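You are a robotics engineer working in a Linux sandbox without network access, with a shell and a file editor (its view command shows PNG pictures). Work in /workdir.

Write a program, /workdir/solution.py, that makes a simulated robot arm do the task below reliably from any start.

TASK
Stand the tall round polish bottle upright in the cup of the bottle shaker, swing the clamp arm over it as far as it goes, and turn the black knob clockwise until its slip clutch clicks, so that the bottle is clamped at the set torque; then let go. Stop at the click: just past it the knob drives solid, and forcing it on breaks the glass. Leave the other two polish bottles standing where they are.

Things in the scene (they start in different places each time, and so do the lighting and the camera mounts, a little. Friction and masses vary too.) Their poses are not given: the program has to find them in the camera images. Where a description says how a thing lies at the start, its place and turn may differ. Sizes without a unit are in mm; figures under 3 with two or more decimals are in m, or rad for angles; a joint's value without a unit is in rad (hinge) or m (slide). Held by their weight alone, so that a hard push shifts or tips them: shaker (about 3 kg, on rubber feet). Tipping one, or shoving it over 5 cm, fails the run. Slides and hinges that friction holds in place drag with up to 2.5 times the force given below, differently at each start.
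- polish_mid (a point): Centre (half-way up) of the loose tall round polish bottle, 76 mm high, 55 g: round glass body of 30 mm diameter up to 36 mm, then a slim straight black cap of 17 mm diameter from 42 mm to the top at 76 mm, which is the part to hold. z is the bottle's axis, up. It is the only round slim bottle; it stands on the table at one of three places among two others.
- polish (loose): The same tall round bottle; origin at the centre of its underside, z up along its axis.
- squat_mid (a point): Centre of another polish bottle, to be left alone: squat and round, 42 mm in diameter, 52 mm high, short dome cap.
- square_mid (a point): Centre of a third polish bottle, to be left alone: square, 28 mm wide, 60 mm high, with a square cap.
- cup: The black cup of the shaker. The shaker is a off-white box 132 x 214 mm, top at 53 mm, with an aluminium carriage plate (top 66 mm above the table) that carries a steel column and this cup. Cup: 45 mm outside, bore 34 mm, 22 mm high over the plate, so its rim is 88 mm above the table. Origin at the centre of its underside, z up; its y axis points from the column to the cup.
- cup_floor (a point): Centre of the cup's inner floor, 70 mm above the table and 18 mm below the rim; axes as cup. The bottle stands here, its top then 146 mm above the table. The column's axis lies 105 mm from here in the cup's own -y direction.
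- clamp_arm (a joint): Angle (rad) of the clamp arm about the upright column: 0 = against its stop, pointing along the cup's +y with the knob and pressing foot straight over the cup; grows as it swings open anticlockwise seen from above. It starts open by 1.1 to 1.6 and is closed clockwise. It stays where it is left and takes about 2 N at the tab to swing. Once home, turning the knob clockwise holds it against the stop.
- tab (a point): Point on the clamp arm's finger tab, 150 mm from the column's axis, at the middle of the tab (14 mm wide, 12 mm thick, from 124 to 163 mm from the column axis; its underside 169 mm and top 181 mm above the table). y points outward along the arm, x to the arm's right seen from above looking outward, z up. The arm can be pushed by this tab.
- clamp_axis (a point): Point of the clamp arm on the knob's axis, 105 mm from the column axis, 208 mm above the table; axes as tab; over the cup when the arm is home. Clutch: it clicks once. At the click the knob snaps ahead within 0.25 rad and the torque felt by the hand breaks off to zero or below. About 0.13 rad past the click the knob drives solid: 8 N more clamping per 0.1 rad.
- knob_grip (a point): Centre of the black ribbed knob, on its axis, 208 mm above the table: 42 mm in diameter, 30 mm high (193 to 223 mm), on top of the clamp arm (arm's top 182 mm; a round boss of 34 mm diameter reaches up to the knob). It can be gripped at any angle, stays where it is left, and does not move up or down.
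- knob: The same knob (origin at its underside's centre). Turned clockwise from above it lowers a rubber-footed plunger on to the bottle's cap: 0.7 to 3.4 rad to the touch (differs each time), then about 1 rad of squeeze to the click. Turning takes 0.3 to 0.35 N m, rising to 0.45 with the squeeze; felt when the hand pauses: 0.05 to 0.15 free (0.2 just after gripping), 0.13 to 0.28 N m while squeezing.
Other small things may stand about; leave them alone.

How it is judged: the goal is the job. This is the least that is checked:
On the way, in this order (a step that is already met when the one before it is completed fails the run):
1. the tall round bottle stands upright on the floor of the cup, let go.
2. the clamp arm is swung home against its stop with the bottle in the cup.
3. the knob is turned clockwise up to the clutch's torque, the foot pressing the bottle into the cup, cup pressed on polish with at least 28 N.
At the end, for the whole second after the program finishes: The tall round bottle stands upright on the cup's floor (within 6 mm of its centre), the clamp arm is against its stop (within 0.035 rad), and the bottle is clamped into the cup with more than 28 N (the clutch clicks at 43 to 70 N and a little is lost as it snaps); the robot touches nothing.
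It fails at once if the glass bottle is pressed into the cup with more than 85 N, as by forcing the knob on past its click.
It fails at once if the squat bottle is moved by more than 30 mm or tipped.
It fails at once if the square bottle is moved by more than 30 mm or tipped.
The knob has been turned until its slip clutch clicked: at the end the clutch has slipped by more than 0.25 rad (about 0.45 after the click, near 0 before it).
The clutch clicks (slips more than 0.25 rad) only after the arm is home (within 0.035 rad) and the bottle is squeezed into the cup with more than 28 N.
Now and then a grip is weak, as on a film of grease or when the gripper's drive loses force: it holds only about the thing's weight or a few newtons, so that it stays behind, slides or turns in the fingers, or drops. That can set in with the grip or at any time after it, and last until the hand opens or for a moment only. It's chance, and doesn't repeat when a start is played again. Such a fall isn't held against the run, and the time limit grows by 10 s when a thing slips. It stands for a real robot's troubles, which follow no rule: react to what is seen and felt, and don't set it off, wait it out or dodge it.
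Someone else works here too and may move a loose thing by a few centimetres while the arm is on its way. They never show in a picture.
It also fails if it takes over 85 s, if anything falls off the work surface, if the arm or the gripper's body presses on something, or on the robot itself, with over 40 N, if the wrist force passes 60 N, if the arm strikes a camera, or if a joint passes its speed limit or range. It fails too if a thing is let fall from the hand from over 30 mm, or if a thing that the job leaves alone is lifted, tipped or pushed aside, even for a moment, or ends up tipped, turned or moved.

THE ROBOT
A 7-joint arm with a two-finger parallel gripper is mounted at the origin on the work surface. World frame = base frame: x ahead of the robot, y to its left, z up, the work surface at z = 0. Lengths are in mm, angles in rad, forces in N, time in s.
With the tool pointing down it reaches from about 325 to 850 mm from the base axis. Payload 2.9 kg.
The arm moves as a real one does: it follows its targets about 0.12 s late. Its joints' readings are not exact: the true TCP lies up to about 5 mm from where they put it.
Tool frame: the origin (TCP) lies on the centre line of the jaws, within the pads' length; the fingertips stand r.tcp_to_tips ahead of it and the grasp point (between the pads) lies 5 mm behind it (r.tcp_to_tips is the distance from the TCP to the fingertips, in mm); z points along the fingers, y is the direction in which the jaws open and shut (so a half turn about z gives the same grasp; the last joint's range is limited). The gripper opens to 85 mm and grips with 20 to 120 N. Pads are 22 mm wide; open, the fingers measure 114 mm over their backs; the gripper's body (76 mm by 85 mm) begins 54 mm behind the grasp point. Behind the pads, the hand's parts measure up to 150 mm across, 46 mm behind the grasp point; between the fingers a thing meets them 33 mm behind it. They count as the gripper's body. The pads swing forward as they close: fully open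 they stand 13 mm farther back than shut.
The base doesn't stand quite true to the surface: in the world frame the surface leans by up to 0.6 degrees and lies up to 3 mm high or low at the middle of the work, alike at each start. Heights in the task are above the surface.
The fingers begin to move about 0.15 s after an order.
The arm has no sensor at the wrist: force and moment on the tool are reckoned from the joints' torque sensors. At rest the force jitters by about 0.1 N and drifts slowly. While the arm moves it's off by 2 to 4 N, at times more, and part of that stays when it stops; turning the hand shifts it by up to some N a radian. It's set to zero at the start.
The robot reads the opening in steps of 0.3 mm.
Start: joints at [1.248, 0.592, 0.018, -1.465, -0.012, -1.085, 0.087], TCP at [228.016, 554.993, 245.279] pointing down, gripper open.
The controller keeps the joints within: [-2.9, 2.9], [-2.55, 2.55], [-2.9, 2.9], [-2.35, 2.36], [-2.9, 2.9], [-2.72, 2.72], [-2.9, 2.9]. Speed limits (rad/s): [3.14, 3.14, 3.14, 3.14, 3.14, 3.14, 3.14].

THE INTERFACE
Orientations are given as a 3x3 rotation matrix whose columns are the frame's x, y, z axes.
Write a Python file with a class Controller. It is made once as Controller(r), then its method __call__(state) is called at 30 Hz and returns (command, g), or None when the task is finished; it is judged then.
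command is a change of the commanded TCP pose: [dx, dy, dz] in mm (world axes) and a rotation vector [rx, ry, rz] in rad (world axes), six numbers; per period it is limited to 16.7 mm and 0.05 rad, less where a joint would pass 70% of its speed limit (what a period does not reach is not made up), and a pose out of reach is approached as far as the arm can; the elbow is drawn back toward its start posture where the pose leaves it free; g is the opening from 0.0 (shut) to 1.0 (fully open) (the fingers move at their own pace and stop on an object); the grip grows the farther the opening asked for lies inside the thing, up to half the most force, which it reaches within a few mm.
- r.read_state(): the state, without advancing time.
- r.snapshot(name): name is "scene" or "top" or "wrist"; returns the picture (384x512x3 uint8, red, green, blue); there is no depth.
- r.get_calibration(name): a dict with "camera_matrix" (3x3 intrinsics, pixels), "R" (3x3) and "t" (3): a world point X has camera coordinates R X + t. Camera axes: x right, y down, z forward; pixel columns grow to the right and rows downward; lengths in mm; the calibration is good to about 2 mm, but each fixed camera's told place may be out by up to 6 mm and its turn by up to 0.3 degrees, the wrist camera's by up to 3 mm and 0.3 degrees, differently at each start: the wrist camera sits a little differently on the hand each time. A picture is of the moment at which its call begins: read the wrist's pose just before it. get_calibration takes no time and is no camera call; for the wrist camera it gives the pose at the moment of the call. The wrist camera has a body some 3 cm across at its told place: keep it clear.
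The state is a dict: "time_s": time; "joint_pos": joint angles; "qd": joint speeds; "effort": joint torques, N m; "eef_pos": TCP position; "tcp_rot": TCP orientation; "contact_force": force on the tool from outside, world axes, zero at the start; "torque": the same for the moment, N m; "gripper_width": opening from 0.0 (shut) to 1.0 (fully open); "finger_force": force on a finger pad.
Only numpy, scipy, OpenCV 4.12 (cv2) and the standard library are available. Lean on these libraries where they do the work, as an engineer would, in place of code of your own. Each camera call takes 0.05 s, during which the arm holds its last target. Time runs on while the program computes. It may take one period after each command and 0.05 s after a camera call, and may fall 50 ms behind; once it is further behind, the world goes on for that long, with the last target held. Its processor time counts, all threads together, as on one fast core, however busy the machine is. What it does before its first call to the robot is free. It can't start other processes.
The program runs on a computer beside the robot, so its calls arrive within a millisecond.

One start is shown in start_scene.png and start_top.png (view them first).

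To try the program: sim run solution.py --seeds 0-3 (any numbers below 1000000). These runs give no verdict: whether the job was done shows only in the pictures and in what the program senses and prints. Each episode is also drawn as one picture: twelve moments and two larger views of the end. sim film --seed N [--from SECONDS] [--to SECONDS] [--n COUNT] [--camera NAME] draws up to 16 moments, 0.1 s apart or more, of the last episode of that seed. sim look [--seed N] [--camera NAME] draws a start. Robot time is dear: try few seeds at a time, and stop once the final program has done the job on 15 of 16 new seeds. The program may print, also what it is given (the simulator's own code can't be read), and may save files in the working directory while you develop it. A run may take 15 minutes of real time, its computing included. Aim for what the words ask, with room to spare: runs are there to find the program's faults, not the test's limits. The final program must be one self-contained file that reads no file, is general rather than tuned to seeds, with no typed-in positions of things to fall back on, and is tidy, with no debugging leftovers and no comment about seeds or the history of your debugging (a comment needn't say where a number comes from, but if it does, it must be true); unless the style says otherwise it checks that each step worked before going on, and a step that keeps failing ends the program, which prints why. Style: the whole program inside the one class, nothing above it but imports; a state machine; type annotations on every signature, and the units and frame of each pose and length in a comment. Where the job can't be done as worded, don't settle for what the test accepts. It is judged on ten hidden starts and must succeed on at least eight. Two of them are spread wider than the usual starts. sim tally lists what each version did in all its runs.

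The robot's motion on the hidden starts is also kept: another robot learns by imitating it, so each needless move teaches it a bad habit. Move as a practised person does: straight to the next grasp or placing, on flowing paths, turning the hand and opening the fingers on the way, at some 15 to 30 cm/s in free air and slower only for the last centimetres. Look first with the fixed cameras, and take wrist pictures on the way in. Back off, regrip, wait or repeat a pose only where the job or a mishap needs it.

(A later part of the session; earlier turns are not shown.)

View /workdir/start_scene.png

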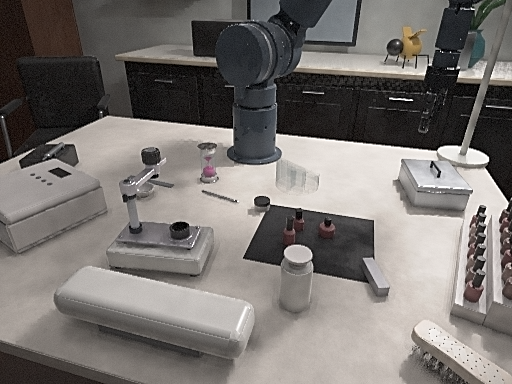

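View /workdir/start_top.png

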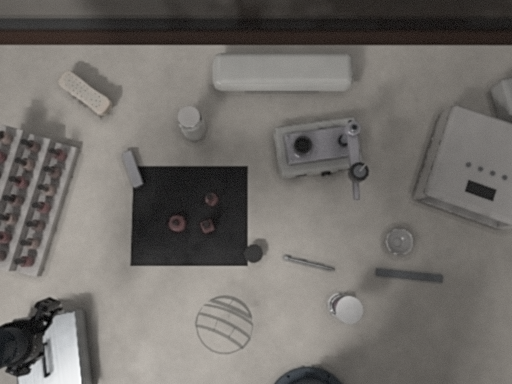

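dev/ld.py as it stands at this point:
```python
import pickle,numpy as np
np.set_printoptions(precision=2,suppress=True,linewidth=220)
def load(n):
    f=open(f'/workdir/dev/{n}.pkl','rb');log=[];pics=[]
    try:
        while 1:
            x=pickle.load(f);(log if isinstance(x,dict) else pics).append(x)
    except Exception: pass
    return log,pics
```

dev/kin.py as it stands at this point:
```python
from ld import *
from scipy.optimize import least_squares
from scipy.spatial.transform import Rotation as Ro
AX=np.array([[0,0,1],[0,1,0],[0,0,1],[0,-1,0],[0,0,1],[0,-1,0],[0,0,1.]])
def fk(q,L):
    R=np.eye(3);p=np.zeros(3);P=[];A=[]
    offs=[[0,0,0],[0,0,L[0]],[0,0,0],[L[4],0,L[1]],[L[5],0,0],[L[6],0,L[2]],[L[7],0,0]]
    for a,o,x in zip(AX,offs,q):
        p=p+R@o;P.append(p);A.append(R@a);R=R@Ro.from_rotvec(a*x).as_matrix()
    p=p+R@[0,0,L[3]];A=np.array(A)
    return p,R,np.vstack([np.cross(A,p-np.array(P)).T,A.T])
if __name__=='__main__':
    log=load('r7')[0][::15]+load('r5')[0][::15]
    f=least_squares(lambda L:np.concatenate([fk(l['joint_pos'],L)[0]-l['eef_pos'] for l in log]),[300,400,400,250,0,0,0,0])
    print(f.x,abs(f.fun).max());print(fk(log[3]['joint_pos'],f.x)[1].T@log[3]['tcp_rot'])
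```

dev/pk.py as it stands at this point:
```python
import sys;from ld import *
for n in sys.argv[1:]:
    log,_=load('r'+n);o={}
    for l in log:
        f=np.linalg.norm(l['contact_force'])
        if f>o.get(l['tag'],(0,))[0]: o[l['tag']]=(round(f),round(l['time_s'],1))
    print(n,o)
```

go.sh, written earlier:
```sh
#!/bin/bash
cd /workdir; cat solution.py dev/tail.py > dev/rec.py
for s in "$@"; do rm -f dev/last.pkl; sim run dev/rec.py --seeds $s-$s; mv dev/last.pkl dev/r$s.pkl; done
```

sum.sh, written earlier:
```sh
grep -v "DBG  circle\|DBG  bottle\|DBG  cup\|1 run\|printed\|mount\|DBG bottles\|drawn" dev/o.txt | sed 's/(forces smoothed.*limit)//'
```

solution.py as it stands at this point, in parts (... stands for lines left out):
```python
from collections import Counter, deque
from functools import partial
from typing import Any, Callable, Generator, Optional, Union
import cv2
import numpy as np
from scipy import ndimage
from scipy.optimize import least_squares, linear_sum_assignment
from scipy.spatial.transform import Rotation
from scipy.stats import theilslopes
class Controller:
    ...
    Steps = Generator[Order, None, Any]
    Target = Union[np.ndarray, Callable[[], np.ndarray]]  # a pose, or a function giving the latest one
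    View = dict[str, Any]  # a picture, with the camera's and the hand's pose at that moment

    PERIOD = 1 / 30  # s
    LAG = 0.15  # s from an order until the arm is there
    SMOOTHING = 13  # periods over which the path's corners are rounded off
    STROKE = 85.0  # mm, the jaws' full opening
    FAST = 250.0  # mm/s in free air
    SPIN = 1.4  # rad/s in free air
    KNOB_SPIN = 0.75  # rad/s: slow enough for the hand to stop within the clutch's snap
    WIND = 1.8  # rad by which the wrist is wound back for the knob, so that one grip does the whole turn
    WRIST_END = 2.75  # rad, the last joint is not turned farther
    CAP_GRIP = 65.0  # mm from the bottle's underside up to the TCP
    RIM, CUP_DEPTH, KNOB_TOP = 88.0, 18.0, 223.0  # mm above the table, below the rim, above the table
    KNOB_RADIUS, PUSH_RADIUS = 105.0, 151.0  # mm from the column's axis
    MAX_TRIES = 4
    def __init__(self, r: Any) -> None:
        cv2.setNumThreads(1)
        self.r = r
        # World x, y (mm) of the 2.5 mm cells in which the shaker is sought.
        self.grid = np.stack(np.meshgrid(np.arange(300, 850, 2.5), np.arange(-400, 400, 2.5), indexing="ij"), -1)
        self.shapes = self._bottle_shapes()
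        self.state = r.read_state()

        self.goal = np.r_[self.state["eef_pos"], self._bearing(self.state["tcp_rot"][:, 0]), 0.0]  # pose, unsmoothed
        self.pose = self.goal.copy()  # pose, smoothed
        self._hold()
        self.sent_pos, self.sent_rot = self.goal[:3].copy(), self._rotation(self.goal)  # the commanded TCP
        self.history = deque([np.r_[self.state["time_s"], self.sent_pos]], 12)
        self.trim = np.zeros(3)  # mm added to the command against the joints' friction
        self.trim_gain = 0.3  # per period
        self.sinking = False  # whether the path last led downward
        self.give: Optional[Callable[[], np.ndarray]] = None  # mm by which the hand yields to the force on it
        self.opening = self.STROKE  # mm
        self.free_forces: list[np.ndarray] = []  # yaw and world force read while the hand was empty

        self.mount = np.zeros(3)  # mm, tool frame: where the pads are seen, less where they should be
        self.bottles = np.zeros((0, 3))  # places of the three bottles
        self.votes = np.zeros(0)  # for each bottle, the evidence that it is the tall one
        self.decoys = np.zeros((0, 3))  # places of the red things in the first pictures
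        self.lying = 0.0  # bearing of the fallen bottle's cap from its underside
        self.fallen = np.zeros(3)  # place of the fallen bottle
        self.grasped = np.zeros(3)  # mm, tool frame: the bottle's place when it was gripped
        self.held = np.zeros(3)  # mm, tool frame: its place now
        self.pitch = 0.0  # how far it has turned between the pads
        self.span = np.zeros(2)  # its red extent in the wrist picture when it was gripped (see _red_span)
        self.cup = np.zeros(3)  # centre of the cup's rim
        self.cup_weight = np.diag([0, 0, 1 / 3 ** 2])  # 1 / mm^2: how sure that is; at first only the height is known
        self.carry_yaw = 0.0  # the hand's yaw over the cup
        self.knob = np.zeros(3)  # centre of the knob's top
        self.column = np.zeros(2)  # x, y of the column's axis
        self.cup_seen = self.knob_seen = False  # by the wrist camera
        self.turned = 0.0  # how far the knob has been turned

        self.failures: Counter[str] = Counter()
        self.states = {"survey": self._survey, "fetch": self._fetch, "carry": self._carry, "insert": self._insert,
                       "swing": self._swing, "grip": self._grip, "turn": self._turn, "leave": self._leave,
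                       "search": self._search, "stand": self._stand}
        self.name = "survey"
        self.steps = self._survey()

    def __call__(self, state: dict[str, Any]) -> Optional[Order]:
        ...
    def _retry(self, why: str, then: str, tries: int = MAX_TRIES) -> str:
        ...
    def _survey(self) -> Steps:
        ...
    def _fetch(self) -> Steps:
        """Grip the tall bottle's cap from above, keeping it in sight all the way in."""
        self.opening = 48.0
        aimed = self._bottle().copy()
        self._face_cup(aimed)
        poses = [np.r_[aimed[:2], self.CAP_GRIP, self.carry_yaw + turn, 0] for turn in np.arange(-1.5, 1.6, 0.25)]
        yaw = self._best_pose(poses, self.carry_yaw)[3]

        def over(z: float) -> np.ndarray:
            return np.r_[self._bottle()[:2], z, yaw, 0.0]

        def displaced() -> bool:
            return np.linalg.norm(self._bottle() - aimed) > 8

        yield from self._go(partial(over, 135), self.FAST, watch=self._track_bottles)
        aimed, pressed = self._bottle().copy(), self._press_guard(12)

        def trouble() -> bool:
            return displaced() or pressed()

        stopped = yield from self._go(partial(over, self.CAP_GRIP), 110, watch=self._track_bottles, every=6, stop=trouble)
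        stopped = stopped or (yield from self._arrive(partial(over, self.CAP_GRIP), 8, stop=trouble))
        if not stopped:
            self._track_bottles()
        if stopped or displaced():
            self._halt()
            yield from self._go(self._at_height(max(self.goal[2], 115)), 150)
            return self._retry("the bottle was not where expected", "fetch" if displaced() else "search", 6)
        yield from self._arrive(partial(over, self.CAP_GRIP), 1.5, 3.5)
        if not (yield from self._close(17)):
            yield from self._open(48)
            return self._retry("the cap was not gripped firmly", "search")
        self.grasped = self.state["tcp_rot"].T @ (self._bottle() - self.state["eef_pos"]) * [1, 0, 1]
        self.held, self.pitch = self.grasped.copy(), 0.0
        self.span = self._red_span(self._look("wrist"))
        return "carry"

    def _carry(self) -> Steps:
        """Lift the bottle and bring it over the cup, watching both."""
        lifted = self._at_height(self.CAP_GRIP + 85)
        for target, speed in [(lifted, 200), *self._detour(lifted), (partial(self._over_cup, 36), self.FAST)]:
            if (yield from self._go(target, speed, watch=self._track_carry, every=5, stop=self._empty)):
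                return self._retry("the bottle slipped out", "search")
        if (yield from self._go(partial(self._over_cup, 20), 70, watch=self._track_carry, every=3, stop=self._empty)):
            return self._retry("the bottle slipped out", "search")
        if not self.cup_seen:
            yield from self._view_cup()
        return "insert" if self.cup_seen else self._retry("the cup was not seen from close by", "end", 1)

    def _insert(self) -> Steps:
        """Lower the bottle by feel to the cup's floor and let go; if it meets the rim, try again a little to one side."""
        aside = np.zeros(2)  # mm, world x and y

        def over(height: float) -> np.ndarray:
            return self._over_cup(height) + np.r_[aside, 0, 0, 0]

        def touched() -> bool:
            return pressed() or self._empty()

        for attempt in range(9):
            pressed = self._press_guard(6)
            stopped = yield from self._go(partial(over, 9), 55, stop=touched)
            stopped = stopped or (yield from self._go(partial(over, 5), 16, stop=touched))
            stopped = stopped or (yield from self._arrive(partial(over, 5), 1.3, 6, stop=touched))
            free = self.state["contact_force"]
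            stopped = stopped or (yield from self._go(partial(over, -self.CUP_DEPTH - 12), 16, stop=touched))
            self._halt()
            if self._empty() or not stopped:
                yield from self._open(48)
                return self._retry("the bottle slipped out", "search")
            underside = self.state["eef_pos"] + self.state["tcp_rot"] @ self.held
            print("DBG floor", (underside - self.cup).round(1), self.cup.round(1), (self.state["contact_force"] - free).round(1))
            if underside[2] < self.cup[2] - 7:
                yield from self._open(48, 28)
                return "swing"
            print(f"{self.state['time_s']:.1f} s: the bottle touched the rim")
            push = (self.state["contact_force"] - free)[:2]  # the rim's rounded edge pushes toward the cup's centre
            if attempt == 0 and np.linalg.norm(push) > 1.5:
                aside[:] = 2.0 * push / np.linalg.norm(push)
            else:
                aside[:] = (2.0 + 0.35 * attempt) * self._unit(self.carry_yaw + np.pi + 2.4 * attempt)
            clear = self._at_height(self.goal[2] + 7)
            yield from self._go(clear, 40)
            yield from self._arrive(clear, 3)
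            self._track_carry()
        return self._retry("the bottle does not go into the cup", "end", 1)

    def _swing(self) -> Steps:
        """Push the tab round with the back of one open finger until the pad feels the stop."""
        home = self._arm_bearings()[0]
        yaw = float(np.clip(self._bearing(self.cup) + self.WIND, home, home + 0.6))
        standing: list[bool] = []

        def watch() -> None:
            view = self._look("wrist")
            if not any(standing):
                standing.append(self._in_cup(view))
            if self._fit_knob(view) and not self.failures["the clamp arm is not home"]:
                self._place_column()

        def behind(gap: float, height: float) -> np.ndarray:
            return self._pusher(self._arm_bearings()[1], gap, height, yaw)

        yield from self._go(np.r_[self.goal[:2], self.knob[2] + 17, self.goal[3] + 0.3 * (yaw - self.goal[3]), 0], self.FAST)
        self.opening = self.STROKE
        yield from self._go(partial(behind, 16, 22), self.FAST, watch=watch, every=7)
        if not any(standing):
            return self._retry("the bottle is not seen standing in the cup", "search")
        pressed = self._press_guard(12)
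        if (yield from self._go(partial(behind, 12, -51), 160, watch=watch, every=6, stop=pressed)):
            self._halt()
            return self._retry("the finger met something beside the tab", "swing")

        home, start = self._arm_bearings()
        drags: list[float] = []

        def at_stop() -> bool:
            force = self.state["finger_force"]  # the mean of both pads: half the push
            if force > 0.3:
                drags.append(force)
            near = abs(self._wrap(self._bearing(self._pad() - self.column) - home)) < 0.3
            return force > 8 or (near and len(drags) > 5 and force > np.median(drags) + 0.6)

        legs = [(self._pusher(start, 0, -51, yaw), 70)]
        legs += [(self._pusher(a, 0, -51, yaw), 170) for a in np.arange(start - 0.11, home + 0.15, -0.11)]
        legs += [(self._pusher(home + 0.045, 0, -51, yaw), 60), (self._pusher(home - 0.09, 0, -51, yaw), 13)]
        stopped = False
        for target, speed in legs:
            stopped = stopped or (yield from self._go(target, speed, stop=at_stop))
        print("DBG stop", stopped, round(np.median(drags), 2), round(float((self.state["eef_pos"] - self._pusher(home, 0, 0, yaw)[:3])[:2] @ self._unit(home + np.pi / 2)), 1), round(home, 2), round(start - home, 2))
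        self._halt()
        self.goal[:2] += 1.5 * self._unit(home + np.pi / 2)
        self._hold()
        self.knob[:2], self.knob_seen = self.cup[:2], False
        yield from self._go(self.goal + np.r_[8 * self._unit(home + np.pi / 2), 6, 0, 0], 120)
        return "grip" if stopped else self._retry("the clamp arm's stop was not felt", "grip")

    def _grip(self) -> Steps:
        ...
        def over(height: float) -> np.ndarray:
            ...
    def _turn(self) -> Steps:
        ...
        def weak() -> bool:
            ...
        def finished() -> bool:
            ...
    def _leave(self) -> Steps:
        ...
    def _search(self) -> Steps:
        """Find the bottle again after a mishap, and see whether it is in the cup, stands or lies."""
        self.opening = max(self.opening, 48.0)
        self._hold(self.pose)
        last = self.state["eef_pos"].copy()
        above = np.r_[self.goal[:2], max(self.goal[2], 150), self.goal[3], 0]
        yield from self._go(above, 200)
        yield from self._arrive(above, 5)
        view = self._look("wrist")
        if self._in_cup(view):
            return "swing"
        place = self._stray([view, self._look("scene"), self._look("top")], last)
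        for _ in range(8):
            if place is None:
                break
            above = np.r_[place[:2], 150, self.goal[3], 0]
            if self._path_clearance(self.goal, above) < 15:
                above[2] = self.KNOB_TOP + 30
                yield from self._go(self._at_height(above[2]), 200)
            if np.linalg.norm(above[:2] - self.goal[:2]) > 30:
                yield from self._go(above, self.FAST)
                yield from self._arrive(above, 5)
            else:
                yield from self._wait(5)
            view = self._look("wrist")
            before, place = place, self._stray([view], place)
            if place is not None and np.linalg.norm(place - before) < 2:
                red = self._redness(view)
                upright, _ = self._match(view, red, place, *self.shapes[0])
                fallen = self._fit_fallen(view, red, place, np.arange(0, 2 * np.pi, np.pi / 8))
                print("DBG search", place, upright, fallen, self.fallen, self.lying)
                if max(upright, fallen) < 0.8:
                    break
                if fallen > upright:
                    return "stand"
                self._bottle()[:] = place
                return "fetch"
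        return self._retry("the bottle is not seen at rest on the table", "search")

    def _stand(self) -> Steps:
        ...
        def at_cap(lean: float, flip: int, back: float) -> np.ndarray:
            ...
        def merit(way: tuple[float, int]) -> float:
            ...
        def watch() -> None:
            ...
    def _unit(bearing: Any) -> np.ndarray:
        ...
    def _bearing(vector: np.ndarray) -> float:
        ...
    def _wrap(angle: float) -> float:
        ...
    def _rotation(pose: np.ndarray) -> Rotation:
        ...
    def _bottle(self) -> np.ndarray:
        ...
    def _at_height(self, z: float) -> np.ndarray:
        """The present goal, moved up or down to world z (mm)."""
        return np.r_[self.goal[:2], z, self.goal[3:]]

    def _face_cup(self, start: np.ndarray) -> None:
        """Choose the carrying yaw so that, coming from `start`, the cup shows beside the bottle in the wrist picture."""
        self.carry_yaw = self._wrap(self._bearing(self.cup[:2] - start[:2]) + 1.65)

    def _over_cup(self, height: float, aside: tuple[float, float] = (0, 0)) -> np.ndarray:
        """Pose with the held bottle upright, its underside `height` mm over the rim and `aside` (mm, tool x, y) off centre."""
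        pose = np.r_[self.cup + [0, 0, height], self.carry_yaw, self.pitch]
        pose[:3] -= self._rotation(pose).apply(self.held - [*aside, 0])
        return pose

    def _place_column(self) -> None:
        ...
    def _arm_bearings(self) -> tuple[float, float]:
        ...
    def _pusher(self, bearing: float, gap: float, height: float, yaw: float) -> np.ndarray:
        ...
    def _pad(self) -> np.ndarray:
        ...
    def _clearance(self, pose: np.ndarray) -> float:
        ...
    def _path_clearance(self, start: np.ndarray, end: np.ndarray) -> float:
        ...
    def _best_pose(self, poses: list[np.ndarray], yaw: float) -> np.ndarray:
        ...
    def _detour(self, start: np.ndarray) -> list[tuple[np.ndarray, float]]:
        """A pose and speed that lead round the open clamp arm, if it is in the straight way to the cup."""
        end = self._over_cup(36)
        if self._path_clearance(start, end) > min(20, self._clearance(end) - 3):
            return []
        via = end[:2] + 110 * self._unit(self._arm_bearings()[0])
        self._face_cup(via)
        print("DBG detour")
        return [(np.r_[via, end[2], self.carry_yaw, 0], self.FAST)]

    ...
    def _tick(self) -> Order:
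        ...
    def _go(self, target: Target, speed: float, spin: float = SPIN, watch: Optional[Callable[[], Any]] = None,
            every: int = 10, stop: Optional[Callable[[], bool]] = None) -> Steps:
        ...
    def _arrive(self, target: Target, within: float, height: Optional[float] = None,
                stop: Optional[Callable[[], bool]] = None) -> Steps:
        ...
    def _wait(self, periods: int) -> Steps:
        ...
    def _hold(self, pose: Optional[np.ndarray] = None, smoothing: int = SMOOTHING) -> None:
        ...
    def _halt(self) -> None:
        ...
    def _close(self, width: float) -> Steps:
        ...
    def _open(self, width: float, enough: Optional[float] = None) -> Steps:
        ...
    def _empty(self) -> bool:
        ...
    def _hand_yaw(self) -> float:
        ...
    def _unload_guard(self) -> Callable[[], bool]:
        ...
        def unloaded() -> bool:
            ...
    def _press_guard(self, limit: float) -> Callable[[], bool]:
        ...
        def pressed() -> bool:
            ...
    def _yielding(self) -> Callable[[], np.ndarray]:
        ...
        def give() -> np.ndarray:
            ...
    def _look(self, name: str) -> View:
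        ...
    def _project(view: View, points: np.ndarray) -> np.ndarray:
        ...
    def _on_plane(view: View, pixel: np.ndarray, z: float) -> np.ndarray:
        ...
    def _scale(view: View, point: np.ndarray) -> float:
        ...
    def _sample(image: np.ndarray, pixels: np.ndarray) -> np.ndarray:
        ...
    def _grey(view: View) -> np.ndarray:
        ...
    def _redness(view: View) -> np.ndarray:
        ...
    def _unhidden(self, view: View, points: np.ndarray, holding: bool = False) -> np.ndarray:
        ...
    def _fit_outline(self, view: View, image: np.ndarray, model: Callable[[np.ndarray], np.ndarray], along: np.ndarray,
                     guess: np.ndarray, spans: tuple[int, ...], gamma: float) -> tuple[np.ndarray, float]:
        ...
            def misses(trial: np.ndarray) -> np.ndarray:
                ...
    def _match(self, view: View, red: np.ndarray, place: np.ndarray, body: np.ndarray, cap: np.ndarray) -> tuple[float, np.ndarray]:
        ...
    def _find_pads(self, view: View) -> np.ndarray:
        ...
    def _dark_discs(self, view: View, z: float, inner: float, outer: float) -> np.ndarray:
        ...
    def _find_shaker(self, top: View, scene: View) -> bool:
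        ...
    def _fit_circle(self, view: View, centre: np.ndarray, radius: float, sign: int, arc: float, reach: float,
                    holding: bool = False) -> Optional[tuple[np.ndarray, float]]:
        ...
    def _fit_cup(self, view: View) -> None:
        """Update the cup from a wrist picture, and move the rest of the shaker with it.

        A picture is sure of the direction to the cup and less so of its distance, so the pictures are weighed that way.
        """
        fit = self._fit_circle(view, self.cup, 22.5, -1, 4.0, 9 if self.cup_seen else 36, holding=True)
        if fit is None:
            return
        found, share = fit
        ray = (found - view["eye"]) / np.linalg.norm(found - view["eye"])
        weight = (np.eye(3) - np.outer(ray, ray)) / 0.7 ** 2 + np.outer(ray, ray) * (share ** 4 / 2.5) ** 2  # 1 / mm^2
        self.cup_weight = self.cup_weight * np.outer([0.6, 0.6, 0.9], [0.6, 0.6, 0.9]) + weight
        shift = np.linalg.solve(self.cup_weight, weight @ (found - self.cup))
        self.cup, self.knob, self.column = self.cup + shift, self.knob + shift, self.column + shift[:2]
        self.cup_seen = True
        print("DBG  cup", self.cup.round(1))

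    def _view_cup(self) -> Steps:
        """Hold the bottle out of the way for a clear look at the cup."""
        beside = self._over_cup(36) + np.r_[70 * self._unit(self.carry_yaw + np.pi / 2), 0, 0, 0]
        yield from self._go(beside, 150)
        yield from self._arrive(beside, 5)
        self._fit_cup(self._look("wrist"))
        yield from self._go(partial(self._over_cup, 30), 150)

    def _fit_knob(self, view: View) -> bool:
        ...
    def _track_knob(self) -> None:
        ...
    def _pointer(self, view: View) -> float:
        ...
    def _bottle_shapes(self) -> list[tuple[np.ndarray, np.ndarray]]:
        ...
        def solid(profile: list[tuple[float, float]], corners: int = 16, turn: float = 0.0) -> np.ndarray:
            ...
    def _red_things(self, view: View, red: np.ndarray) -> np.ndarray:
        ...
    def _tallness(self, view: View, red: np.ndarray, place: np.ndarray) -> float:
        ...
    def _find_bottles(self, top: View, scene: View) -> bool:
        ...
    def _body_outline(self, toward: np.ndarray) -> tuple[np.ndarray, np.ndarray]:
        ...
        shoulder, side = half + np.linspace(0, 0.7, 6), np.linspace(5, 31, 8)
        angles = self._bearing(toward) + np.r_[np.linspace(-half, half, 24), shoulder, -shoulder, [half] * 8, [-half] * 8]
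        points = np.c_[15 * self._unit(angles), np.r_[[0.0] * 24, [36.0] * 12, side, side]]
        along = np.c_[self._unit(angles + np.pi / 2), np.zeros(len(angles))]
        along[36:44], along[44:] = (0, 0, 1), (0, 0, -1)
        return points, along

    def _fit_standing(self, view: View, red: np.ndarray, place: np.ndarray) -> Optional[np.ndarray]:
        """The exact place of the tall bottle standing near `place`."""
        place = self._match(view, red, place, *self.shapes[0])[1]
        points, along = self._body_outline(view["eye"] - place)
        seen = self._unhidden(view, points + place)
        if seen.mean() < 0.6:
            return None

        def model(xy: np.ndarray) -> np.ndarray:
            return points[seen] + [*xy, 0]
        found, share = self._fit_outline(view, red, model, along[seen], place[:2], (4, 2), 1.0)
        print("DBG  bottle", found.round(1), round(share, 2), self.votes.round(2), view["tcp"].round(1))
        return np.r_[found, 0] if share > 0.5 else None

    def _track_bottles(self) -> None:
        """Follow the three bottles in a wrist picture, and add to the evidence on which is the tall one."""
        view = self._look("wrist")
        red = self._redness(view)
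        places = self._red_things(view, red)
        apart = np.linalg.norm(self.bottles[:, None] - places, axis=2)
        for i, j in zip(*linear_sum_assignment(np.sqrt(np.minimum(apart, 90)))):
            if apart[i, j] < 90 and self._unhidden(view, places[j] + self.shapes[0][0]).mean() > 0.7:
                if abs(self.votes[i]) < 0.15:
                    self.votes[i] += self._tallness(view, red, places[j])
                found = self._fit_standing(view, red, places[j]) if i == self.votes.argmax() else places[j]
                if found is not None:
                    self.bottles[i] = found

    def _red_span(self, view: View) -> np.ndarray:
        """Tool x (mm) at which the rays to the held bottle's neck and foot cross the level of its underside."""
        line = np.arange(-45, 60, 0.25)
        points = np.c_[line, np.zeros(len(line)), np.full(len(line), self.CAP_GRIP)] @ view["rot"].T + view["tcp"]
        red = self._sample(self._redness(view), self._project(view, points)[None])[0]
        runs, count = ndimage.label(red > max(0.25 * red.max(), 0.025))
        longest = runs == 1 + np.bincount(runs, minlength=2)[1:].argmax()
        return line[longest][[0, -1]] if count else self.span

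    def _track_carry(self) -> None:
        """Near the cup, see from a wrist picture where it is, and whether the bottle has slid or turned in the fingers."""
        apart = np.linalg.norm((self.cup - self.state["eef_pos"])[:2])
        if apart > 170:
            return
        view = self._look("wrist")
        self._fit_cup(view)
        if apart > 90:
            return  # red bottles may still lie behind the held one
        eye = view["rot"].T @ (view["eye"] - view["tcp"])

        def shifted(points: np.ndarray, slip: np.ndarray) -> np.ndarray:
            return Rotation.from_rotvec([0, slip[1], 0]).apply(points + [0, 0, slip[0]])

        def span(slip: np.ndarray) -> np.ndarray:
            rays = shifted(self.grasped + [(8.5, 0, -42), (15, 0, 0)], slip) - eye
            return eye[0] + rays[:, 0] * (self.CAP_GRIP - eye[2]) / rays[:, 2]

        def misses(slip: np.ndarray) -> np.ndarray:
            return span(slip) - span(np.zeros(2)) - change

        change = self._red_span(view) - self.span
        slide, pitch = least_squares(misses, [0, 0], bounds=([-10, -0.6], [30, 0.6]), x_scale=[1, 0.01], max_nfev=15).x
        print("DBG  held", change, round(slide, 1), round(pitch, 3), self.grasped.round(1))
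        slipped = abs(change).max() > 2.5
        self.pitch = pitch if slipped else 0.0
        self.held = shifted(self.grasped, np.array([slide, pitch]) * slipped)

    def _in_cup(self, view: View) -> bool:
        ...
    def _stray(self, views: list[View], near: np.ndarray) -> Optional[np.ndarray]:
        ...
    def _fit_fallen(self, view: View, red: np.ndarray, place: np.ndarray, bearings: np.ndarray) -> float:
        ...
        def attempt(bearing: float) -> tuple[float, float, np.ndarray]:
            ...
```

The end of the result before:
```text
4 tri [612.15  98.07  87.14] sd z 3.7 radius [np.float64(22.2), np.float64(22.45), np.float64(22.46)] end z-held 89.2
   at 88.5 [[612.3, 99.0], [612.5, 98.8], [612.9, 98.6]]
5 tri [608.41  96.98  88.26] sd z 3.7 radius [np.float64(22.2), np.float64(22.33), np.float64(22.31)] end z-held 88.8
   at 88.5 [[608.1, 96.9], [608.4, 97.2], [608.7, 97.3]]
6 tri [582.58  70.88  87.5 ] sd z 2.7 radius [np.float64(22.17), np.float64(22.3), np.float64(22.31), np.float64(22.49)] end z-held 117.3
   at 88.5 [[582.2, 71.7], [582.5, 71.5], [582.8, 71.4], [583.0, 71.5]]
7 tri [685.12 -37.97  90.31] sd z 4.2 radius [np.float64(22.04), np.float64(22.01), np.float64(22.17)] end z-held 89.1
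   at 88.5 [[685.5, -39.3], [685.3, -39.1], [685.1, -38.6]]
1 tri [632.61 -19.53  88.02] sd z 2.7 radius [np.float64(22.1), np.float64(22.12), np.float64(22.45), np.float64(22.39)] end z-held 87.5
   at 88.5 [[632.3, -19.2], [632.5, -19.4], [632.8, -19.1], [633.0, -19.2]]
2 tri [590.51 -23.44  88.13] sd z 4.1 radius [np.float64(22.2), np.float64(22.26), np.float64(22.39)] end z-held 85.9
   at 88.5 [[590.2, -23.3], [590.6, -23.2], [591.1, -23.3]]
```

```bash
cd /workdir && python3 - <<'E'
import sys;sys.path.insert(0,'dev')
from ld import *
from kin import AX,Ro
log=load('r7')[0][::5]+load('r5')[0][::5]+load('r4')[0][::9]
A=[];b=[];err=0
for l in log:
    R=np.eye(3);row=[np.eye(3)[:,2:]]
    for a,x in zip(AX,l['joint_pos']):
        R=R@Ro.from_rotvec(a*x).as_matrix();row.append(R)
    err=max(err,abs(R.T@l['tcp_rot']-np.diag([-1,-1,1])).max())
    A.append(np.hstack(row));b.append(l['eef_pos'])
A=np.vstack(A);b=np.hstack(b);x=np.linalg.lstsq(A,b,rcond=1e-7)[0];print(err,x[0],x[1:].reshape(-1,3),abs(A@x-b).max())
E
```

```text
1.254390705413621e-05 185.6249999999947 [[ -0.    63.29 185.63]
 [  0.    63.3  237.76]
 [ -0.   -49.67 237.76]
 [ -0.   -49.67 186.83]
 [ -0.   -37.01 186.83]
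 [ -0.   -37.01 172.54]
 [ -0.    -0.   172.54]] 1.3642420526593924e-12
```

```bash
cd /workdir && cat > dev/arm.py <<'E'
from ld import *
from scipy.optimize import least_squares
from scipy.spatial.transform import Rotation as Ro
AX=np.array([[0,0,1],[0,1,0],[0,0,1],[0,-1,0],[0,0,1],[0,-1,0],[0,0,1.]])
OFF=np.array([[0,0,0],[0,0,371.25],[0,126.59,0],[0,0,475.52],[0,-99.34,0],[0,0,373.66],[0,-74.02,0]])
def rot(i,x):
    c,s=np.cos(x),np.sin(x)
    if AX[i,2]: return np.array([[c,-s,0],[s,c,0],[0,0,1]])
    s*=AX[i,1];return np.array([[c,0,s],[0,1,0],[-s,0,c]])
def fk(q):
    R=np.eye(3);p=np.zeros(3);P=[];A=[]
    for i in range(7):
        p=p+R@OFF[i];P.append(p);A.append(R@AX[i]);R=R@rot(i,q[i])
    p=p+R@[0,0,345.08];A=np.array(A)
    return p,R@np.diag([-1,-1,1]),np.vstack([np.cross(A,p-np.array(P)).T,A.T])
Q0=np.array([1.248, 0.592, 0.018, -1.465, -0.012, -1.085, 0.087])
def ik(q,p,R,k):
    for it in range(2):
        p0,R0,J=fk(q);Ji=np.linalg.pinv(J);q=q+Ji@np.r_[p-p0,Ro.from_matrix(R@R0.T).as_rotvec()]
        if it==0: q=q+k*(np.eye(7)-Ji@J)@(Q0-q)
    return q
def cmds(n,k,t1):
    log=[l for l in load(n)[0] if l['time_s']<t1];w=np.hanning(15)[1:-1];w/=w.sum()
    yaw=np.convolve(np.r_[[log[0]['goal'][3]]*12,[l['goal'][3] for l in log]],w,'valid');q=log[0]['joint_pos'];Q=[]
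    for l,y in zip(log,yaw):
        q=ik(q,l['ref']+l['trim'],Ro.from_euler('ZYX',[y,0,np.pi]).as_matrix(),k);Q.append(q)
    return log,np.array(Q)
if __name__=='__main__':
    for k in (0.01,0.03,.1):
      log,Q=cmds('r6',k,6.9);t=np.array([l['time_s'] for l in log]);q=np.array([l['joint_pos'] for l in log])
      d=np.array([np.interp(t-.14,t,Q[:,i]) for i in range(7)]).T-q
      print(k,np.sqrt((d**2).mean(0))*1000)
      if k==.03: D=d
    for i in range(60,len(t),3): print(round(t[i],2),(D[i]*1000).round(1),(log[i]['qd']*1000).round())
E
python3 dev/arm.py
```

```text
0.01 [32.48 26.51 54.78 18.68 50.48 10.22 42.82]
0.03 [32.12 26.31 54.23 18.46 49.79 10.25 42.29]
0.1 [31.98 26.24 54.03 18.41 49.39 10.34 42.05]
2.62 [ 17.4  19.8 -27.1   6.3  34.1   7.7 -28.1] [-47. 144.  51. -36.   2. 208.   4.]
2.72 [ 18.9  20.6 -29.    8.1  35.7   7.6 -30.5] [-32. 145.  50. -45.  -1. 157.   8.]
2.87 [ 20.5  18.7 -31.6  10.4  37.    7.7 -33.2] [-13.  23.  15. -10.   1.  33.   8.]
2.97 [ 21.2  19.8 -32.8  11.3  37.6   5.8 -34.5] [-19.  -5.  19.   3. -53.  -1.  16.]
3.07 [ 22.4  19.2 -34.7  13.6  42.    3.9 -36. ] [-23.  -2.  24.   0. -36.  -1.  18.]
3.17 [ 23.6  19.4 -36.6  13.7  45.1   3.4 -37.8] [ -9.   2.  23.  -2. -33.   0.  22.]
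3.27 [ 24.7  19.  -38.6  14.2  47.7   2.8 -39.2] [ -9.  -2.  19.   2. -26.   0.  23.]
3.37 [ 25.6  19.1 -40.3  13.7  50.2   2.5 -40.8] [ -9. -14.  17.  -8. -32.  79.  17.]
3.52 [ 27.   18.5 -42.3  12.5  53.    3.5 -42.9] [ -7.  -2.   9.   1. -11.  -2.   9.]
3.62 [ 27.5  18.3 -43.3  12.6  54.4   3.1 -44.2] [ -4. -17.  12. -27. -16.  19.  14.]
3.72 [ 29.   16.4 -45.7  15.5  55.7  -2.3 -45.5] [  -0. -106.    7.  -15.  -26.    1.   22.]
3.82 [ 31.1  17.6 -49.1  18.2  57.2  -6.8 -46.2] [   2. -274.   -5.  -13.  -44. -372.   33.]
3.92 [ 34.5  22.1 -53.9  24.5  57.4  -2.7 -46.3] [   4. -358.   -3.    8.  -48. -355.   36.]
4.02 [ 37.7  26.2 -59.1  28.2  57.3  -4.6 -45.7] [  -1. -320.   -2.   98.  -52. -379.   23.]
4.12 [ 38.   29.4 -63.8  28.3  57.1  -5.5 -46. ] [ -52. -263.   10.   73.  -36. -298.    1.]
4.22 [ 38.1  31.5 -67.1  26.2  57.3  -3.3 -45.9] [-248. -180.   -3.    3.  -26. -170. -256.]
4.32 [ 39.1  31.5 -69.4  19.2  58.3   0.1 -48.1] [-393. -102.   -5.    2.   -9.  -29. -372.]
4.42 [ 40.3  31.3 -71.1  12.   59.5   0.9 -51.3] [-436.  -88.   -2.  -81.   -7.   -9. -422.]
4.52 [ 41.7  30.8 -72.5  13.3  59.9   1.9 -52.9] [-448.  -81.    0.  -81.   -6.  -18. -434.]
4.62 [ 42.7  31.3 -73.4  14.1  60.5   1.9 -53.7] [-453.  -67.    0.  -36.  -14.  -28. -438.]
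4.72 [ 43.5  31.9 -73.6  14.5  60.8   1.8 -54.3] [-460.  -51.    0.   -1.  -19.  -46. -437.]
4.82 [ 44.1  32.5 -73.1  16.5  61.2   1.6 -54.8] [-466.  -36.   -1.   -4.  -23.  -66. -432.]
4.97 [ 38.5  32.7 -69.6  26.   61.8  -0.2 -65.4] [-280.  -10.   18.   -7.  -19.  -57. -290.]
5.07 [ 43.5  33.1 -72.   27.8  60.7   1.9 -54.2] [-432.    4.    8.   97.  -27.  -97. -379.]
5.22 [ 34.   36.3 -68.7  32.1  61.5  -1.7 -66. ] [-261.   -7.   86.  110.   -5.  -90. -302.]
5.37 [ 43.2  41.5 -72.1  29.3  62.4   0.5 -59. ] [-384.   -3.  -14.  158.  -60.  -87. -225.]
5.52 [ 43.6  46.1 -74.3  28.6  62.5   1.  -57.4] [-347.   70.    8.  150.  -51.  -81. -200.]
5.67 [ 44.1  42.6 -76.3  27.6  63.5   1.9 -56.7] [-279.  116.   18.  128.  -39.  -50. -151.]
5.77 [ 43.2  40.8 -76.6  27.6  64.6   3.1 -57.4] [-148.   97.   59.   92.  -14.    9. -132.]
5.87 [ 47.4  36.8 -78.6  25.4  66.3   8.2 -55.9] [-95. 123.  24.   2. -21.   0. -53.]
5.97 [ 48.7  34.3 -79.9  22.3  67.9  16.2 -55.9] [  2.  91.  28.   6.  -2. 152.  -1.]
6.07 [ 48.3  34.1 -81.2  20.6  69.3   9.4 -55.1] [ -3.  74.  23.  -0. -11. 121.  -0.]
6.17 [ 47.9  33.9 -81.3  18.1  70.6   7.3 -55.6] [  2.  32.   3. -43.  -4. 117.  -2.]
6.27 [ 47.5  34.2 -81.4  20.3  71.6   5.9 -57.2] [  -2.   11.   -2. -110.   -0.   93.    1.]
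6.37 [ 48.5  34.9 -81.5  23.   72.5   5.6 -58.6] [-21.  -1.  -4. -58.  -1.  51.   1.]
6.47 [ 49.4  35.6 -80.9  24.6  72.2   4.5 -58.6] [-13.   4.  17.  -1.   0.  12.   1.]
6.57 [ 49.9  35.6 -82.3  25.6  73.    3.6 -57.2] [  3.   9.  21.  -3. -23.   2.   0.]
6.67 [ 50.1  35.3 -83.   26.1  73.5   3.3 -56.5] [ 0.  2.  8. -1. -6.  0. 47.]
6.77 [ 49.7  35.3 -83.4  26.5  73.8   3.1 -58. ] [-10.   2.  14.  -1.  -6.   1.  12.]
6.87 [ 50.8  35.7 -83.5  26.4  74.3   4.1 -58.8] [-13.  10.   6.  -3.  -8.   8.   6.]
```

```bash
cd /workdir && cp solution.py dev/v8.py && python3 - <<'E'
s=open('solution.py').read()
def rep(a,b):
    global s
    assert s.count(a)==1,(s.count(a),a);s=s.replace(a,b)
a=s.index('    def _insert(');b=s.index('    def _swing(')
s=s[:a]+'''    def _insert(self) -> Steps:
        """Lower the bottle by feel to the cup's floor and let go; if it meets the rim, try again a little to one side.

        The descent is steady and starts high, because the hand strays by some mm wherever a joint stops or reverses.
        """
        offsets = np.stack(np.meshgrid(*[np.arange(-6, 6.1, 0.25)] * 2), -1)  # mm, world x and y, from the cup as seen
        belief = (1 + (offsets ** 2).sum(-1) / 4) ** -2.0  # that the bore is there
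        aside = np.zeros(2)

        def over(height: float) -> np.ndarray:
            return self._over_cup(height) + np.r_[aside, 0, 0, 0]

        def touched() -> bool:
            return pressed() or self._empty()

        for _ in range(8):
            self.trim_gain, pressed = self.TRIM_GAIN * np.array([1, 1, 0]), self._press_guard(8)
            stopped = yield from self._go(partial(over, 14), 55, stop=touched)
            stopped = stopped or (yield from self._go(partial(over, 4), 17, stop=touched))
            free, pressed = self.state["contact_force"], self._press_guard(5)
            stopped = stopped or (yield from self._go(partial(over, -self.CUP_DEPTH - 14), 17, stop=touched))
            self.trim_gain = self.TRIM_GAIN
            self._halt()
            if self._empty() or not stopped:
                yield from self._open(48)
                return self._retry("the bottle slipped out", "search")
            underside = self.state["eef_pos"] + self.state["tcp_rot"] @ self.held - self.cup
            print("DBG floor", underside.round(1), self.cup.round(1), (self.state["contact_force"] - free).round(1), aside)
            if underside[2] < -7:
                yield from self._open(48, 28)
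                return "swing"

            # The bore is not within its 2 mm of play from here, and more likely lies the way the rim pushes.
            print(f"{self.state['time_s']:.1f} s: the bottle touched the rim")
            ways, push = offsets - underside[:2], (self.state["contact_force"] - free)[:2]
            apart = np.linalg.norm(ways, axis=2) + 1e-6
            belief *= np.clip(apart - 1.3, 0.03, 1) * np.exp(ways @ push / apart / max(np.linalg.norm(push), 3))
            aside[:] = offsets.reshape(-1, 2)[ndimage.gaussian_filter(belief, 4).argmax()]
            clear = over(self.HOVER)
            yield from self._go(self._at_height(clear[2]), 120)
            yield from self._arrive(clear, 12)
            self._track_carry()
        return self._retry("the bottle does not go into the cup", "end", 1)

'''+s[b:]
rep('''    RIM, CUP''','''    HOVER = 44.0  # mm from the rim up to the bottle's underside, where its descent begins
    RIM, CUP''')
rep('''    STROKE = 85.0''','''    TRIM_GAIN = 0.3  # share of the arm's shortfall that is made up per period
    STROKE = 85.0''')
rep('self.trim_gain = 0.3  # per period','self.trim_gain: Union[float, np.ndarray] = self.TRIM_GAIN  # for all axes, or for each')
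rep('None, 0.3\n','None, self.TRIM_GAIN\n')
s=s.replace('self._over_cup(36)','self._over_cup(self.HOVER)').replace('self._over_cup, 36)','self._over_cup, self.HOVER)')
rep('self._over_cup, 20), 70','self._over_cup, 28), 70')
rep('partial(self._over_cup, 30), 150','partial(self._over_cup, self.HOVER), 150')
rep('''height: float, aside: tuple[float, float] = (0, 0)) -> np.ndarray:
        """Pose with the held bottle upright, its underside `height` mm over the rim and `aside` (mm, tool x, y) off centre."""''','''height: float) -> np.ndarray:
        """Pose with the held bottle upright over the cup, its underside `height` mm above the rim."""''')
rep('self.held - [*aside, 0]','self.held')
rep('1 / 3 ** 2','1 / 1.5 ** 2')
rep('''        fit = self._fit_circle(view, self.cup, 22.5, -1,''','''        radius = 22.25  # mm: the dark rim looks a little smaller than it is
        fit = self._fit_circle(view, self.cup, radius, -1,''')
rep('''        self.grasped = self.state["tcp_rot"].T @ (self._bottle() - self.state["eef_pos"]) * [1, 0, 1]
        self.held, self.pitch = self.grasped.copy(), 0.0
        self.span = self._red_span(self._look("wrist"))
''','''        view = self._look("wrist")
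        red = self._redness(view)
        self.held, self.pitch = view["rot"].T @ (self._bottle() - view["tcp"]) * [1, 0, 1], 0.0
        self._fit_held(view, red)
        self.grasped, self.span = self.held.copy(), self._red_span(view, red)
''')
a=s.index('    def _fit_standing(');b=s.index('    def _track_bottles(')
s=s[:a]+'''    def _fit_upright(self, view: View, red: np.ndarray, place: np.ndarray) -> tuple[np.ndarray, float]:
        """The exact place of the upright tall bottle close to `place`, and the share of its outline that fits."""
        points, along = self._body_outline(view["eye"] - place)
        seen = self._unhidden(view, points + place)
        if seen.mean() < 0.6:
            return place, 0.0

        def model(xy: np.ndarray) -> np.ndarray:
            return points[seen] + [*xy, place[2]]
        found, share = self._fit_outline(view, red, model, along[seen], place[:2], (4, 2), 1.0)
        print("DBG  bottle", found.round(1), round(share, 2), self.votes.round(2), view["tcp"].round(1))
        return np.r_[found, place[2]], share

    def _fit_held(self, view: View, red: np.ndarray) -> None:
        """Measure where the bottle sits along the pads; across them it is centred."""
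        place, share = self._fit_upright(view, red, view["tcp"] + view["rot"] @ self.held)
        if share > 0.65:
            self.held = view["rot"].T @ (place - view["tcp"]) * [1, 0, 1]

'''+s[b:]
rep('''                found = self._fit_standing(view, red, places[j]) if i == self.votes.argmax() else places[j]
                if found is not None:
                    self.bottles[i] = found
''','''                found, share = places[j], 1.0
                if i == self.votes.argmax():
                    found, share = self._fit_upright(view, red, self._match(view, red, found, *self.shapes[0])[1])
                if share > 0.5:
                    self.bottles[i] = found
''')
rep('def _red_span(self, view: View)','def _red_span(self, view: View, red: np.ndarray)')
rep('''        red = self._sample(self._redness(view), self._project(view, points)[None])[0]
        runs, count = ndimage.label(red > max(0.25 * red.max(), 0.025))''','''        profile = self._sample(red, self._project(view, points)[None])[0]
        runs, count = ndimage.label(profile > max(0.25 * profile.max(), 0.025))''')
rep('''        eye = view["rot"].T @ (view["eye"] - view["tcp"])
''','''        red, eye = self._redness(view), view["rot"].T @ (view["eye"] - view["tcp"])
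''')
rep('change = self._red_span(view) - self.span','change = self._red_span(view, red) - self.span')
rep('abs(change).max() > 2.5','abs(change).max() > 3.2')
rep('''np.array([slide, pitch]) * slipped)
''','''np.array([slide, pitch]) * slipped)
        self._fit_held(view, red)
''')
open('solution.py','w').write(s)
E
cat > dev/ti.py <<'E'
import sys;from ld import *
for n in sys.argv[1:]:
    log,_=load('r'+n);L=[l for l in log if l['tag']=='insert'];z0=L[0]['eef_pos'][2];print(n)
    for l in L[::4][:24]: print(f"  {l['time_s']:.2f} z {l['eef_pos'][2]:.1f} e",(l['ref']-l['eef_pos']).round(1),'F',l['contact_force'].round(1))
E
dev/go.sh 4 6 8 > dev/o.txt; sh dev/sum.sh; python3 dev/ti.py 4 6 8; python3 dev/pk.py 4 6 8
```

```text
seed 4: ran (34.88 s, 0.17 s of it while the program computed)
  peaks : {'wrist_N': 22.79, 'joint_speed': 0.45}
    DBG shaker [605.   97.5  88. ] [482.5  37.5 223. ] 1.7646136 (1.3192597989336843, 2.7332349971578953)
    DBG  held [-0.25  0.  ] -0.5 0.003 [ 1.4 -0.  61.6]
    DBG  held [ 0.   -0.25] 0.2 -0.005 [ 1.4 -0.  61.6]
    DBG floor [ 0.2 -1.3 -1.7] [612.7  98.8  88.4] [-2.9  2.3  6.9] [0. 0.]
    7.6 s: the bottle touched the rim
    DBG  held [0.25 0.75] -0.0 0.013 [ 1.4 -0.  61.6]
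    DBG floor [-0.5 -0.1 -2. ] [612.7  98.8  88.4] [-1.9 -0.7  7.4] [-0.75  1.  ]
    10.3 s: the bottle touched the rim
    DBG  held [-0.5  0.5] -1.3 0.017 [ 1.4 -0.  61.6]
    DBG floor [-2.8  2.  -1.6] [612.7  98.8  88.4] [-2.5 -0.4  8.9] [-2.75  0.25]
    13.1 s: the bottle touched the rim
    DBG  held [-0.25  0.75] -1.0 0.019 [ 1.4 -0.  61.6]
    DBG floor [-2.5 -3.4 -1.8] [612.7  98.8  88.4] [-1.   0.   6.2] [-3.   -0.75]
    15.9 s: the bottle touched the rim
    DBG  held [0.  0.5] -0.4 0.011 [ 1.4 -0.  61.6]
    DBG floor [ -3.8  -0.5 -19.4] [612.7  98.8  88.4] [-0.6  1.4 10.4] [-3.5 -0.5]
    DBG  in cup 0.87 [-3.  -0.8  0. ]
    DBG stop True 1.73 0.9 1.3 1.44
    DBG home 0.008
    DBG turned 3.24 True snap 0.193 ahead 0.190 q7 1.17
    done: the clutch clicked after 3.2 rad
seed 6: ran (21.17 s, 0.17 s of it while the program computed)
  peaks : {'wrist_N': 15.85, 'joint_speed': 0.4}
    DBG shaker [580.   67.5  88. ] [465. -30. 223.] 1.2613257 (1.4731784999644857, 3.0748754356968044)
    DBG  held [2.   0.25] 4.2 -0.018 [-0.1  0.  63.8]
    DBG  held [2.25 0.  ] 5.1 -0.026 [-0.1  0.  63.8]
    DBG  held [2.25 0.  ] 5.1 -0.026 [-0.1  0.  63.8]
    DBG floor [  0.1   0.  -16.5] [582.9  71.   87.7] [-0.5  1.5 15.1] [0. 0.]
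    DBG  in cup 0.94 [0.6 0.7 0. ]
    DBG stop True 1.38 2.4 1.48 1.62
    DBG home 0.017
    DBG turned 2.48 True snap 0.189 ahead 0.152 q7 0.43
    done: the clutch clicked after 2.5 rad
seed 8: ran (20.16 s, 0.16 s of it while the program computed)
  peaks : {'wrist_N': 12.7, 'joint_speed': 0.37}; upsets: ['polish was moved 16 mm at 1.9 s']
    DBG shaker [587.5  92.5  88. ] [502.5 -25.  223. ] 1.7404178 (1.753042186089684, 3.2776202458923924)
    2.3 s: the bottle was not where expected; trying again
    DBG  held [0.75 0.5 ] 1.2 0.002 [ 0.2  0.  64.6]
    DBG  held [ 1.25 -1.75] 4.8 -0.052 [ 0.2  0.  64.6]
    DBG  held [ 1. -2.] 4.5 -0.054 [ 0.2  0.  64.6]
    DBG floor [-0.  -0.2  0.5] [591.2  95.6  88.9] [-2.6 -1.6  7.9] [0. 0.]
    7.4 s: the bottle touched the rim
    DBG  held [ 2.5  -1.25] 7.6 -0.056 [ 0.2  0.  64.6]
    DBG floor [ -2.   -0.9 -17.2] [591.2  95.6  88.9] [-2.   2.5 13.9] [-2. -1.]
    DBG  in cup 0.83 [-1.2 -0.5  0. ]
    DBG stop True 2.07 29.0 1.72 1.57
    DBG home 0.165
    16.9 s: the clamp arm is not home; trying again
    DBG  in cup 0.7 [1.  0.4 0. ]
    17.5 s: the bottle is not seen standing in the cup; trying again
    DBG  in cup 0.39 [-5.4  1.4  0. ]
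    DBG search [600.62930351  92.75000763   0.        ] 0.7421224117279053 0.815576434135437 [620.88724971  84.3601384   15.        ] 2.748893571891069
    18.8 s: the fallen bottle lies too close to other things; giving up
4
  6.09 z 191.2 e [ 0.9 -8.7 -3.1] F [ 1.4  2.1 -0.4]
  6.22 z 189.4 e [ 0.9 -1.3 -9.1] F [0.9 3.7 0.6]
  6.36 z 186.8 e [ -1.8   1.7 -14.3] F [-0.1  1.1  2.5]
  6.49 z 176.3 e [ -0.4   2.1 -10.1] F [1.4 2.5 0.7]
  6.62 z 166.6 e [ 1.4  2.1 -4.2] F [1.5 1.3 0.5]
  6.76 z 161.9 e [ 0.7  1.  -1.9] F [2.6 2.3 1.2]
  6.89 z 159.3 e [ 0.1 -1.5 -1.6] F [2.1 1.3 0.2]
  7.03 z 157.4 e [-0.3 -1.6 -1.9] F [0.3 2.6 1. ]
  7.16 z 154.9 e [ 0.5 -1.7 -1.6] F [2.1 2.4 0.5]
  7.29 z 152.8 e [ 0.1 -1.6 -1.6] F [3.2 3.4 1.2]
  7.42 z 150.4 e [-0.2  0.9 -1.5] F [0.7 3.5 0.1]
  7.56 z 148.3 e [0. 0. 0.] F [-1.1  3.3  7.8]
  7.69 z 148.1 e [-0.2 -0.   2.7] F [-2.6  3.3 11.5]
  7.83 z 148.0 e [-0.3  0.  12.8] F [-2.4  3.6 12.6]
  7.96 z 149.1 e [ 2.1  0.3 27.1] F [ 2.4  4.3 -2.5]
  8.09 z 166.2 e [ 5.   1.6 22.7] F [-0.6  2.  -2.6]
  8.28 z 195.7 e [-3.1  0.7 -2.1] F [0.9 2.9 0.3]
  8.41 z 197.8 e [-2.   0.9 -5.7] F [ 1.6  3.2 -1.5]
  8.54 z 198.1 e [ -2.2   0.8 -11.5] F [ 2.   3.4 -1.6]
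  8.68 z 195.0 e [  1.4   1.7 -15.6] F [2.1 2.3 0. ]
  8.81 z 190.9 e [ -0.6   1.  -18.8] F [1.4 1.  1.7]
  8.94 z 180.2 e [  0.5  -1.3 -14.3] F [1.  1.9 0.5]
  9.07 z 170.8 e [ 1.8 -1.6 -8.5] F [1.4 2.  0.5]
  9.21 z 166.7 e [ 1.1 -1.8 -6.7] F [0.6 3.9 2.3]
6
  5.67 z 196.2 e [ 4.8 -9.  -6.5] F [ 0.4 -0.6  0.8]
  5.81 z 190.9 e [ 1.2 -2.4 -9. ] F [ 0.2 -0.9  1. ]
  5.94 z 182.5 e [ 2.   1.1 -8.4] F [-0.8 -0.6  0.3]
  6.08 z 175.7 e [-3.8 -1.6 -8. ] F [ 0.3 -0.9  1.8]
  6.21 z 168.2 e [-1.7 -1.2 -4.3] F [ 1.2 -0.6  1.9]
  6.34 z 163.9 e [ 0.7  0.9 -2.3] F [ 0.8 -0.2  0.1]
  6.47 z 161.6 e [ 0.1  0.3 -2.3] F [-0.9 -1.1  0.2]
  6.61 z 158.9 e [ 0.1  0.  -1.9] F [ 0.8 -0.8  0.4]
  6.74 z 156.4 e [ 0.4  0.3 -1.6] F [ 1.  -0.4  1. ]
  6.88 z 154.3 e [ 0.1  0.1 -1.6] F [ 0.6 -0.3  1.1]
  7.01 z 152.0 e [ 0.1  0.1 -1.6] F [-0.8 -0.5  1.7]
  7.14 z 149.7 e [ 0.1  0.1 -1.5] F [-0.8 -1.6  1.4]
  7.28 z 147.4 e [ 0.1  0.  -1.5] F [-0.2 -1.   1.9]
  7.41 z 145.1 e [ 0.   0.  -1.5] F [ 0.1 -1.8  1.7]
  7.54 z 142.9 e [-0.  -0.  -1.5] F [ 0.5 -2.   1.2]
  7.67 z 140.6 e [-0.  -0.  -1.5] F [ 0.4 -0.5  1.5]
  7.81 z 138.4 e [-0.  -0.  -1.5] F [-0.  -0.5  1.2]
  7.94 z 136.1 e [-0.1 -0.  -1.5] F [-0.2 -0.9  2.2]
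  8.07 z 135.0 e [-0.2 -0.1  0. ] F [-4.1  0.6 16.5]
  8.21 z 134.3 e [-0.2 -0.1  0.8] F [-0.1 -0.6  2.4]
8
  6.09 z 193.8 e [ 8.1 -6.4 -2.5] F [ 0.2  0.3 -0.2]
  6.22 z 191.3 e [ 0.8 -1.1 -7.5] F [ 0.3  1.4 -0.2]
  6.36 z 183.6 e [ 0.9  1.5 -7.5] F [-0.4  1.3 -0.6]
  6.49 z 178.2 e [-4.5 -1.  -8.4] F [1.5 0.6 0.4]
  6.62 z 170.0 e [-1.2 -0.6 -4. ] F [ 0.8  2.  -0.8]
  6.76 z 165.6 e [ 0.7 -0.2 -2. ] F [ 0.6  1.9 -0.1]
  6.89 z 163.4 e [-0.3  0.7 -2.1] F [1.6 1.9 0.3]
  7.03 z 160.7 e [-0.   0.5 -1.6] F [-0.2  3.2 -0.4]
  7.16 z 158.3 e [ 0.2  0.1 -1.4] F [-0.4  1.4  0.4]
  7.29 z 156.1 e [ 0.1  0.  -1.4] F [-0.8  1.8 -0.7]
  7.42 z 154.0 e [0. 0. 0.] F [-2.   0.6  8. ]
  7.56 z 152.3 e [0.5 0.  4.1] F [-0.7  1.7  0.7]
  7.69 z 152.7 e [ 0.2  0.  13.9] F [-1.8  1.8  1.1]
  7.83 z 156.2 e [ 5.   1.  25.6] F [-0.8  1.9 -2.4]
  7.96 z 178.3 e [ 1.   0.2 15.4] F [-1.3  1.6 -0.9]
  8.14 z 200.4 e [-3.7 -0.9 -3.2] F [ 0.9  1.1 -1.7]
  8.28 z 201.5 e [-2.9 -0.9 -6.8] F [ 0.4  2.1 -2.9]
  8.41 z 200.6 e [ -1.1  -0.5 -12.2] F [ 1.4  1.8 -0.5]
  8.54 z 196.0 e [  2.4   0.4 -14.9] F [-0.5  1.7  0.8]
  8.68 z 191.7 e [ -0.8  -0.3 -17.8] F [0.9 2.6 1.1]
  8.81 z 180.5 e [  0.6   0.7 -12.1] F [0.4 2.5 0.6]
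  8.94 z 172.3 e [ 1.4  0.3 -7. ] F [0.  1.7 0.6]
  9.07 z 168.9 e [ 0.4 -0.6 -5.9] F [0.3 0.  0.6]
  9.21 z 167.2 e [-0.7 -0.2 -6.4] F [-0.6  1.3  0.4]
4 {'fetch': (6, 3.9), 'carry': (7, 4.8), 'insert': (17, 19.7), 'swing': (8, 24.8), 'grip': (10, 24.9), 'turn': (24, 28.7), 'leave': (6, 33.2), 'end': (5, 33.5)}
6 {'fetch': (4, 1.3), 'carry': (12, 3.6), 'insert': (19, 8.1), 'swing': (9, 13.3), 'grip': (8, 13.3), 'turn': (18, 16.1), 'leave': (4, 19.6), 'end': (4, 19.8)}
8 {'fetch': (6, 1.6), 'carry': (6, 4.9), 'insert': (16, 11.1), 'swing': (8, 14.4), 'grip': (5, 15.9), 'search': (5, 17.5), 'end': (2, 18.8)}
```

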